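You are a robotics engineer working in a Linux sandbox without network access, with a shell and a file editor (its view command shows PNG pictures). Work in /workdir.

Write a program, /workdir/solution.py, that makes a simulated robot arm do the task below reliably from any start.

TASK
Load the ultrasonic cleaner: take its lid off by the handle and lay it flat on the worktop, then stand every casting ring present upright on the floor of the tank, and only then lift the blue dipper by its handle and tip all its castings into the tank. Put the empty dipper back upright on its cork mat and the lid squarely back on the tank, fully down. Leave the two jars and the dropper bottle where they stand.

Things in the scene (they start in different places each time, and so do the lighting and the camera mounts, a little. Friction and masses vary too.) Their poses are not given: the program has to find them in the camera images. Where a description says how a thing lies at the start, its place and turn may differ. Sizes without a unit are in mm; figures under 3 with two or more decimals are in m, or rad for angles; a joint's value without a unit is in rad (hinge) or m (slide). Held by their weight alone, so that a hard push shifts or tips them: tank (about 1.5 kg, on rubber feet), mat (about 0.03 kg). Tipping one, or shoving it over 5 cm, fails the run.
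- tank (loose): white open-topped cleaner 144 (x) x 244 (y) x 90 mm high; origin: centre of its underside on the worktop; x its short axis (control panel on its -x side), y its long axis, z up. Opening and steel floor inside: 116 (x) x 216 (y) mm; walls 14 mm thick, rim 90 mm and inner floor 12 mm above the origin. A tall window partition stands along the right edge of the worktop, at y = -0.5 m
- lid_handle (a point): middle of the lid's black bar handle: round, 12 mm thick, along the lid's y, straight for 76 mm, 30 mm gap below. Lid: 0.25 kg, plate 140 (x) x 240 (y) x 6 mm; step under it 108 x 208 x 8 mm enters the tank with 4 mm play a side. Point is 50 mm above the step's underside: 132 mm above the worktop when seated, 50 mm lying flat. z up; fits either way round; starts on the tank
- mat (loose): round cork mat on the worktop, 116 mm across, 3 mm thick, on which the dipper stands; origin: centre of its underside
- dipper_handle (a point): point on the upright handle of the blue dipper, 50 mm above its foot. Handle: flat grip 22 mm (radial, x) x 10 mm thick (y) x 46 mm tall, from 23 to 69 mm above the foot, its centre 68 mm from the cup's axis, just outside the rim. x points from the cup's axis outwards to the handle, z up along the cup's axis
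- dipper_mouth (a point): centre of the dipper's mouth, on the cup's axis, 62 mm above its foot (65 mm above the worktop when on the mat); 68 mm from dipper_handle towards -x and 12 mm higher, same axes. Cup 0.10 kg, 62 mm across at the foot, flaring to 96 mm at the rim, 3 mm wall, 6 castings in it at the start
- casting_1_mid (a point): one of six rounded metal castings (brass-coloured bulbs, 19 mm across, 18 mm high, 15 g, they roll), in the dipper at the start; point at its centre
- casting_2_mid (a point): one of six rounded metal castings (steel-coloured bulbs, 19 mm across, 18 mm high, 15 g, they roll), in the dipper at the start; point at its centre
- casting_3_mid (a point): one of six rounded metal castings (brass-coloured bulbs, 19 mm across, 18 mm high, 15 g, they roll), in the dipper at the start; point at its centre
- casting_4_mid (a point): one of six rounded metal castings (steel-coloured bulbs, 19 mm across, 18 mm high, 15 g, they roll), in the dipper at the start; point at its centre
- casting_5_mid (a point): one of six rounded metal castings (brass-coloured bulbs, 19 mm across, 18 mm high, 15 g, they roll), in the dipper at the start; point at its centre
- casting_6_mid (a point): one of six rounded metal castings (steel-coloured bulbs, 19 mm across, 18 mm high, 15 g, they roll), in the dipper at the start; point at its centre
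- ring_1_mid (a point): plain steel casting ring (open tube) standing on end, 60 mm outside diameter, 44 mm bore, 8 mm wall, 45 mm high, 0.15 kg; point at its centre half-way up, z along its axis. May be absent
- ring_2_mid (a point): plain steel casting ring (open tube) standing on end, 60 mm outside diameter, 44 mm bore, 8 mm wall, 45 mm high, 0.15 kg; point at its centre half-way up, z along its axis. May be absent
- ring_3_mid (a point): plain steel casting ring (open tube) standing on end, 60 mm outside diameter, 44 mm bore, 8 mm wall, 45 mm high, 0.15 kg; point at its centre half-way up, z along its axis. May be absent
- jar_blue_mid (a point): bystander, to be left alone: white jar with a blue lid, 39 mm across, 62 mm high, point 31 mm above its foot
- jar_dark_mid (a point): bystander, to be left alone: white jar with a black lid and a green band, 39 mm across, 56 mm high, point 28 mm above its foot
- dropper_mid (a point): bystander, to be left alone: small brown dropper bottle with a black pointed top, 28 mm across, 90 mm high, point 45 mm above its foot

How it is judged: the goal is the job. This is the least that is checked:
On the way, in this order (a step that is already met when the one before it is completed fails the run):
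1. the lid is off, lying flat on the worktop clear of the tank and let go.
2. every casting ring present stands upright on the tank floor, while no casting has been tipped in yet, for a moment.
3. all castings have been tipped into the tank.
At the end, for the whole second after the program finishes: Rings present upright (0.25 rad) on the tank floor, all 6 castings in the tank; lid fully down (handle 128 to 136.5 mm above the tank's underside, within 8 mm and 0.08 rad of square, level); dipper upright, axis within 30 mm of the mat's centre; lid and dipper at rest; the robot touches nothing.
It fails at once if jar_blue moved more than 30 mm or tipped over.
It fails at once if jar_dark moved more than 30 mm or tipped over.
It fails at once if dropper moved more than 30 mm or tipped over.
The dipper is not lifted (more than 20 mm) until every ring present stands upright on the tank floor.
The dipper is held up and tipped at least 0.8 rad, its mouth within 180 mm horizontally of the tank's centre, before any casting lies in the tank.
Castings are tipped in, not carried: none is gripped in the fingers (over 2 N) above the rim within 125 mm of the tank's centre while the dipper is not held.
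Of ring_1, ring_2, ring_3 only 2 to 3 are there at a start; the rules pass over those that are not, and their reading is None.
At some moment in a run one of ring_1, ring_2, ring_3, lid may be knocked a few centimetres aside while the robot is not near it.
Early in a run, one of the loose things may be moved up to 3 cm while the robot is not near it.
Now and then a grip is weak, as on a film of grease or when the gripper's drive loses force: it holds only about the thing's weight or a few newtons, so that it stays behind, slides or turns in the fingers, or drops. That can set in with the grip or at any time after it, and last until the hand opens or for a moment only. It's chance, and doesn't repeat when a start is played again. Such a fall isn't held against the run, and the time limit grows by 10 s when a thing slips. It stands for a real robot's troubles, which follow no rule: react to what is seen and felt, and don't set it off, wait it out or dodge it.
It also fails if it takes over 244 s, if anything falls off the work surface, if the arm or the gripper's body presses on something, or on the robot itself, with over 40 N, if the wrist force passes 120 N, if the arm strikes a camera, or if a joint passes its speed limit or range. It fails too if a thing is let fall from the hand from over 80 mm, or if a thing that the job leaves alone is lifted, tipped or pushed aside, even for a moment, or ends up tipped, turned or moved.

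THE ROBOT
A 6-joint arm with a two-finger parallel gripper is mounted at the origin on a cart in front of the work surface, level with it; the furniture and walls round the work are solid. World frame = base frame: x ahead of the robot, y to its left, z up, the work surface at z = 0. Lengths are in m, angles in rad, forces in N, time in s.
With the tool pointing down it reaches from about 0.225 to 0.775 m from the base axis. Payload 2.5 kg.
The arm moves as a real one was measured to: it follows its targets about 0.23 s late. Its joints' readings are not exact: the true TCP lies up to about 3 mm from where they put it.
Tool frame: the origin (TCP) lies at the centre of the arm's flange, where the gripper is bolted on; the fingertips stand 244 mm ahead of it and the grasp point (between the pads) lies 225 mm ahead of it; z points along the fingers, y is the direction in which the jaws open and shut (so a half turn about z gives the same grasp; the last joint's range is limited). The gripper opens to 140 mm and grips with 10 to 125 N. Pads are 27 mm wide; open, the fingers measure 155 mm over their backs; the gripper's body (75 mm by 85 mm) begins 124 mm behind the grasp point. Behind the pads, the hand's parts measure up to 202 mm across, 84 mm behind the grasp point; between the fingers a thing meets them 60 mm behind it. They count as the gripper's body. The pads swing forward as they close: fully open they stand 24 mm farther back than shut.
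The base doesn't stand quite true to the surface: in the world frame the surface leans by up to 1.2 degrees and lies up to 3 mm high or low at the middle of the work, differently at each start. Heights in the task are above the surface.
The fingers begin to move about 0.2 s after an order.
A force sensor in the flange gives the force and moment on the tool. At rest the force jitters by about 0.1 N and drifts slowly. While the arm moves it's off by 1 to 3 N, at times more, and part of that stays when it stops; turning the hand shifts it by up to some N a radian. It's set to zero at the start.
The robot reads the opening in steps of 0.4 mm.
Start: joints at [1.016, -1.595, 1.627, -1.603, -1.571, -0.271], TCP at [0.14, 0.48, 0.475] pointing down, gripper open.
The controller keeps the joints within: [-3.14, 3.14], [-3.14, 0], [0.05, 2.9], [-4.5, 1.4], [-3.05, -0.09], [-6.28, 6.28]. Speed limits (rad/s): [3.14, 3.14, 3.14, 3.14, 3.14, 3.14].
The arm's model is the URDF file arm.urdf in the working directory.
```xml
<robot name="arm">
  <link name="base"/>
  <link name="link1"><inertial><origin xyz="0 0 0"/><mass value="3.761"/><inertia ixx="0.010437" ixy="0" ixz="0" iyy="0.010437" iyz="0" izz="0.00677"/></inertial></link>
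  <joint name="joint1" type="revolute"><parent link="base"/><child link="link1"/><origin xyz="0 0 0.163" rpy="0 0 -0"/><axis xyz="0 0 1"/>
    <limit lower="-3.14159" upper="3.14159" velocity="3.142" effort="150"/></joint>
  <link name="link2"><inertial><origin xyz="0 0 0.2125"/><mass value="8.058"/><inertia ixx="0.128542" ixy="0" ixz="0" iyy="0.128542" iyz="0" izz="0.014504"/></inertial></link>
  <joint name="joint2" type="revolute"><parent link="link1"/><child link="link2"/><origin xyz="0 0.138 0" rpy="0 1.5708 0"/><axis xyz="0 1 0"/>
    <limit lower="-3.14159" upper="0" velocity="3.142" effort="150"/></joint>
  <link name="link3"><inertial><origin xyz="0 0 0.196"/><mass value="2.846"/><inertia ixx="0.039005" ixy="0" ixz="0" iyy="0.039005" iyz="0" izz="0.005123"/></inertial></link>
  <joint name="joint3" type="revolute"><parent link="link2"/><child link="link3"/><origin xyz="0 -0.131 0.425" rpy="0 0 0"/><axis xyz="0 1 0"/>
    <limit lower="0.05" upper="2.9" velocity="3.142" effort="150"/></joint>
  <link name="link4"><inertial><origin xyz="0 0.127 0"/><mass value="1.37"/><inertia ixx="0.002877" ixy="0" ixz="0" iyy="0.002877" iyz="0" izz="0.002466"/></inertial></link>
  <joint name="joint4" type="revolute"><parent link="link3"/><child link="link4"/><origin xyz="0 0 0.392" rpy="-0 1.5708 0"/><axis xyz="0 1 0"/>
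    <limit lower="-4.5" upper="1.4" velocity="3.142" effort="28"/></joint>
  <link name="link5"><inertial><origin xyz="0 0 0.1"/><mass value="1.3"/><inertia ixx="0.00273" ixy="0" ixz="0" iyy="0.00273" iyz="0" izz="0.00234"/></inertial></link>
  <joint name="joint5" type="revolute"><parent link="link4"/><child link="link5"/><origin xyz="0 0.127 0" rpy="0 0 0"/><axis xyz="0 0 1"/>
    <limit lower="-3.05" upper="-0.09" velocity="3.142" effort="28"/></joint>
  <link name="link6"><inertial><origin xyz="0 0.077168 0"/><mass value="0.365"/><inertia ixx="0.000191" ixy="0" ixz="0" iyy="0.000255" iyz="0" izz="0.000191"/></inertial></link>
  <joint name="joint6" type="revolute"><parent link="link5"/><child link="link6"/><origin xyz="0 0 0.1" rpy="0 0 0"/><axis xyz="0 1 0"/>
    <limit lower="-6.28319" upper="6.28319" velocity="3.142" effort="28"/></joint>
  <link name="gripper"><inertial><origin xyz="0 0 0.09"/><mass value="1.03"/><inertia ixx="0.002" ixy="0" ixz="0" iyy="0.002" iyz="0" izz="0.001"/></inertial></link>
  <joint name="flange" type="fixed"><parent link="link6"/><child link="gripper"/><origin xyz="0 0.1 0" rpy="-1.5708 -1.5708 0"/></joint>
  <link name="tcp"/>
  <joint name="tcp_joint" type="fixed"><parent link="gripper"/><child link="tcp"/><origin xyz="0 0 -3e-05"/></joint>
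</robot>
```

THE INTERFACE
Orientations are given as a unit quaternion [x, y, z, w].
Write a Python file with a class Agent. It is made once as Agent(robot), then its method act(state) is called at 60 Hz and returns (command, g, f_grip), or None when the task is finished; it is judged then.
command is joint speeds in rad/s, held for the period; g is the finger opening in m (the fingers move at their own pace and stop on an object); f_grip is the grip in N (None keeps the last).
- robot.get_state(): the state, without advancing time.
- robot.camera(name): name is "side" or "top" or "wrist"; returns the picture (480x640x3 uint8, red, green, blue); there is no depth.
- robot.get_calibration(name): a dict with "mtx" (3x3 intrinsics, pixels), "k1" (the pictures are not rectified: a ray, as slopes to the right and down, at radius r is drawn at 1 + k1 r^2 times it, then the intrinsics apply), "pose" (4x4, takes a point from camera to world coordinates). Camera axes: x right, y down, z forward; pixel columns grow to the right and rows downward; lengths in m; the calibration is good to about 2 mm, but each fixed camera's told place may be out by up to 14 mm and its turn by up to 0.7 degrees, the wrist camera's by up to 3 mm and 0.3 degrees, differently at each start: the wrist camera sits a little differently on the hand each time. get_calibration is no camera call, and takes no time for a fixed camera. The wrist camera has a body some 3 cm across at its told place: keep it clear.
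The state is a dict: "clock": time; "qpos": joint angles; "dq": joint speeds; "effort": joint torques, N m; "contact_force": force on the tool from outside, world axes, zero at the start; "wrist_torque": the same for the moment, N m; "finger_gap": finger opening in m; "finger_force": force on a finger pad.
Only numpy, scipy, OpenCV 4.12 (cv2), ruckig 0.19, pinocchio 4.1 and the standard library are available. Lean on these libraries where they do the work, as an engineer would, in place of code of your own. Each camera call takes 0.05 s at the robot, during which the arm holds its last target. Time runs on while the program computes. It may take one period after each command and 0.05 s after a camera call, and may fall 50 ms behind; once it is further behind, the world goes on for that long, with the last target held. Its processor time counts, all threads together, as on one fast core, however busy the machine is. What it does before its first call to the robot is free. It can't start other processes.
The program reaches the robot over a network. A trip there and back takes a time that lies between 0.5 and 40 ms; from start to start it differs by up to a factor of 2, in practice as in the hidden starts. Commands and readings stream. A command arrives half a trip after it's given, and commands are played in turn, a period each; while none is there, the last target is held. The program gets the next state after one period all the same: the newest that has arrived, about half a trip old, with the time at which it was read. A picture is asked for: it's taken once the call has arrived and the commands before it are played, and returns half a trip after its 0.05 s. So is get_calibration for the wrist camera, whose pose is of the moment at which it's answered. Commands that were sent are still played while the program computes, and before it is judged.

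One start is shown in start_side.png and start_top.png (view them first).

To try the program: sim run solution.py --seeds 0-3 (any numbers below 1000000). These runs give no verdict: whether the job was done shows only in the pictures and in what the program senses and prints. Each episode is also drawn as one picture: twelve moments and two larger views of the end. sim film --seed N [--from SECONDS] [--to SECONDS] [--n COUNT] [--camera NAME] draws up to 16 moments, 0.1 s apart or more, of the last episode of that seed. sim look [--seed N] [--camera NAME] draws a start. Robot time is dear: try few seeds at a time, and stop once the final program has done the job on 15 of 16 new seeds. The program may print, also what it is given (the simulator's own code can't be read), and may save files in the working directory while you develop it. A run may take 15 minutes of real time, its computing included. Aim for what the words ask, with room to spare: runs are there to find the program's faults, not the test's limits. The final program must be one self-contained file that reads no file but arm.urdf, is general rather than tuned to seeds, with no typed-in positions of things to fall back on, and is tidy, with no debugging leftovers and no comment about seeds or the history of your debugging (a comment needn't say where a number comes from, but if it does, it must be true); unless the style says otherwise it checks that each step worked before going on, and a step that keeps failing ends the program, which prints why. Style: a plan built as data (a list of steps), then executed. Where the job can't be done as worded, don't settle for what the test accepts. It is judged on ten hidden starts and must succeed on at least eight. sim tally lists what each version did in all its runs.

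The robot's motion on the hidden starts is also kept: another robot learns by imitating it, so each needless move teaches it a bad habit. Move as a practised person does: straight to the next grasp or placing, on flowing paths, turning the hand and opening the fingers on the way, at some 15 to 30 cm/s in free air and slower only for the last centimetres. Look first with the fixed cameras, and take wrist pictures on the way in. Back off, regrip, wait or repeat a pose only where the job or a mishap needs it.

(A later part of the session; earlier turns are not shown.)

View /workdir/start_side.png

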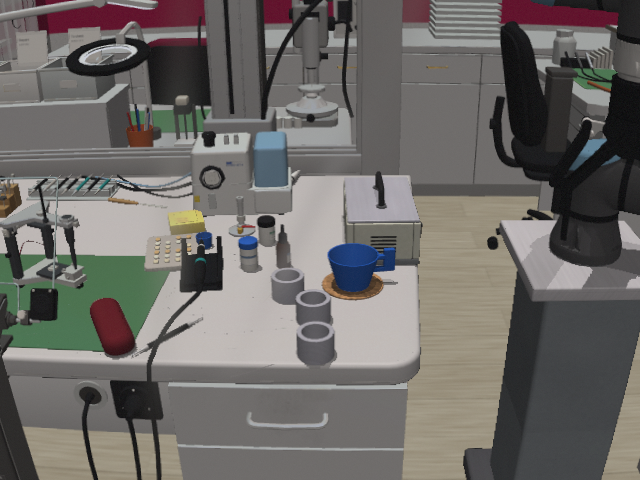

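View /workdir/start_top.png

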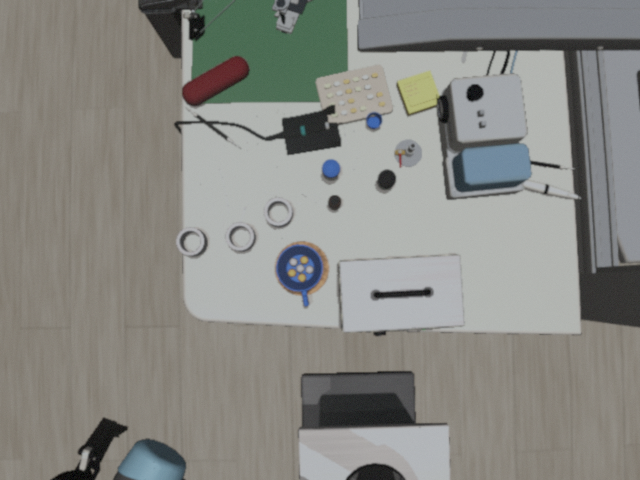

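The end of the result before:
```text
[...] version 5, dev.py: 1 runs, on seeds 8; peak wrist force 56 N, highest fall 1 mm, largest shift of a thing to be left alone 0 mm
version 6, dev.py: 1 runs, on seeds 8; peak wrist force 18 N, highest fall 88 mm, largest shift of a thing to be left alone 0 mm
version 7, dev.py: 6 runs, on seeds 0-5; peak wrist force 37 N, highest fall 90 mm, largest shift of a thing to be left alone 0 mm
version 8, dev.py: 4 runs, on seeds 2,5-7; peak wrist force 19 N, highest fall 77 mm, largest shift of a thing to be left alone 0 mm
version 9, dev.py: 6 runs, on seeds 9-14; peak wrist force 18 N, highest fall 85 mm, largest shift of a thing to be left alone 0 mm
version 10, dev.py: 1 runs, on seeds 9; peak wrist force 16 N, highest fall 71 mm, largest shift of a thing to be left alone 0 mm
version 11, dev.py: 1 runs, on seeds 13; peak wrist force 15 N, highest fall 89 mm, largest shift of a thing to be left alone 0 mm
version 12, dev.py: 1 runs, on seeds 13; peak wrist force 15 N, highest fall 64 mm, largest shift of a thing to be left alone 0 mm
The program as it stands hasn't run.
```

```bash
cd /workdir; sed -n 1401,1480p solution.py; cat last.log; sim --help; sim tally --help; ls
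```

```text
    def level_pitch(self):
        """The pitch of the hand at which the held thing is upright, as far as the hand may lean."""
        pitch = np.arctan2(self.in_hand[0, 2], -self.in_hand[2, 2])
        return np.clip(pitch, -MAX_PITCH, MAX_PITCH) if abs(pitch) > 0.06 else 0.0

    def hand_over(self, xy, yaw):
        """The place, yaw and pitch of the hand that bring the held thing upright over a place."""
        pitch = self.level_pitch()
        offset = (flange_pose([0, 0, 0, yaw, pitch], self.arm.pivot) @ self.in_hand)[:2, 3]
        return xy - offset, yaw, pitch

    def set_out(self, xy, yaw, height, fetching=None, pitch=0.0, early=0.02, ignore=None):
        """Rise to the height, swing off as soon as the things round about allow, and open the fingers on the way."""
        arm = self.arm
        arm.lift_to(height)
        if ignore is not None:
            ahead = arm.hand[:2] + 0.03 * (xy - arm.hand[:2]) / (np.linalg.norm(xy - arm.hand[:2]) + 1e-6)
            if self.scene.clearance(np.array([arm.hand[:2], ahead]), 0.02, ignore).min() > 0.09:
                early = 0.075
        yield from self.until(lambda: arm.hand[2] > height - early - 1e-4)
        arm.swing_to(xy, yaw, pitch)
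        if fetching:
            yield from self.until(lambda: arm.hand[1] > PARTITION + 0.1 or arm.swing.time_left < 0.5)
            self.opening = fetching.opening

    def take(self, thing, pose):
        """Close the fingers as the hand arrives, and check that they hold the thing firmly."""
        arm, self.last_seen = self.arm, pose[:2, 3]
        yield from self.until(lambda: max(arm.swing.time_left, arm.lift.time_left) < 0.12)
        opening, self.opening, self.force = self.opening, 0.0, thing.force
        deadline = self.state["clock"] + 1.0

        def firm():
            return self.state["finger_force"] > 0.7 * thing.force

        yield from self.until(lambda: firm() or self.state["clock"] > deadline, 4 * BUMP_FORCE)
        yield from self.pause(2 * DT, 4 * BUMP_FORCE)
        if not firm() or not -0.007 < self.state["finger_gap"] - thing.width < 0.005:
            self.opening = opening
            yield from self.pause(0.4, np.inf)
            raise Mishap(f"the fingers did not close firmly on the {thing.name}")
        self.held, self.in_hand = thing, np.linalg.inv(self.flange()) @ pose
        self.in_hand[1, 3] = 0.0
        self.grasped = self.in_hand

    def set_down(self, level, margin, overshoot):
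        """Lower the load to within `margin` of the level, then slowly until it touches or is `overshoot` past it."""
        arm, pushes = self.arm, []

        def touching(force):
            pushes.append(self.state["contact_force"][2])
            return len(pushes) > 8 and pushes[-1] - np.median(pushes[-24:-4]) > force

        touchdown, met = level + self.load_depth(arm.swing.now.target_position[3]), False
        if arm.hand[2] > touchdown + margin + 0.003:
            arm.lift_to(touchdown + margin, end_speed=-TOUCH_SPEED)
            yield from self.until(lambda: touching(2 * TOUCH_FORCE) or arm.lift.time_left <= DT, 3 * BUMP_FORCE)
            met = arm.lift.time_left > DT
        if not met:
            arm.lift_to(touchdown - overshoot, TOUCH_SPEED)
            yield from self.until(lambda: touching(TOUCH_FORCE) or arm.lift.time_left == 0, 3 * BUMP_FORCE)
        arm.lift.restart([apply(self.flange(), arm.pivot)[2]])
        if arm.hand[2] > touchdown + 0.022:
            raise Mishap(f"the {self.held.name} met something on the way down")

    def let_go(self, opening, height, early):
        """Open the fingers and rise, until the hand is within `early` of the height."""
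        arm, width = self.arm, self.held.width
        self.held, self.opening = None, opening
        deadline = self.state["clock"] + 1.0
        yield from self.until(lambda: self.state["finger_gap"] > width + 0.003 or self.state["clock"] > deadline, np.inf)
        yield from self.until(lambda: arm.swing.time_left == 0)
        arm.set_pivot(GRASP_POINT)
        arm.lift_to(height)
        yield from self.until(lambda: arm.hand[2] > height - early - 1e-4)
seed 13: ran (40.64 s, 0.38 s of it while the program computed)
  peaks (forces smoothed over 0.04 s; joint_speed as a share of its limit): {'wrist_N': 14.97, 'joint_speed': 0.67}
  printed:
    24.8 inject (4, 0.0, 9, 0.01008, 10) [0.5317 0.2887 0.0019]
    25.2 s, tip the castings in: the dipper has slid or turned in the fingers
    37.2 inject (5, 5.2, 9, 0.01008, 10) [ 0.454  -0.133   0.1637]
    37.6 s, stand the dipper on its mat: the dipper has slid or turned in the fingers
    38.4 s, stand the dipper on its mat: the dipper is not where it was expected
    38.6 s, stand the dipper on its mat: the dipper is not where it was expected
    38.9 s, stand the dipper on its mat: the dipper is not where it was expected
    39.1 s, stand the dipper on its mat: the dipper is not where it was expected
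    Stopped: could not stand the dipper on its mat in 5 attempts.
    tag c01ad8
seed 13 drawn, picture: /workdir/pics/film_74_13.png
1 run
usage: sim [-h] {run,look,film,tally} ...

positional arguments:
  {run,look,film,tally}

options:
  -h, --help            show this help message and exit
usage: sim tally [-h] [program]

positional arguments:
  program

options:
  -h, --help  show this help message and exit
arm.urdf
data
dev.py
ed.py
ff.py
fin.py
go.sh
goi.sh
last.log
m.png
m2.png
m3.png
pics
probe.log
probe.py
probe2.py
prof
show.py
solution.py
start_side.png
start_top.png
t1.py
t10.py
t2.py
t3.py
t4.py
t5.py
t6.log
t6.py
t7.py
t8.py
t9.py
tr.py
util.py
v1.py
wrap.py
```

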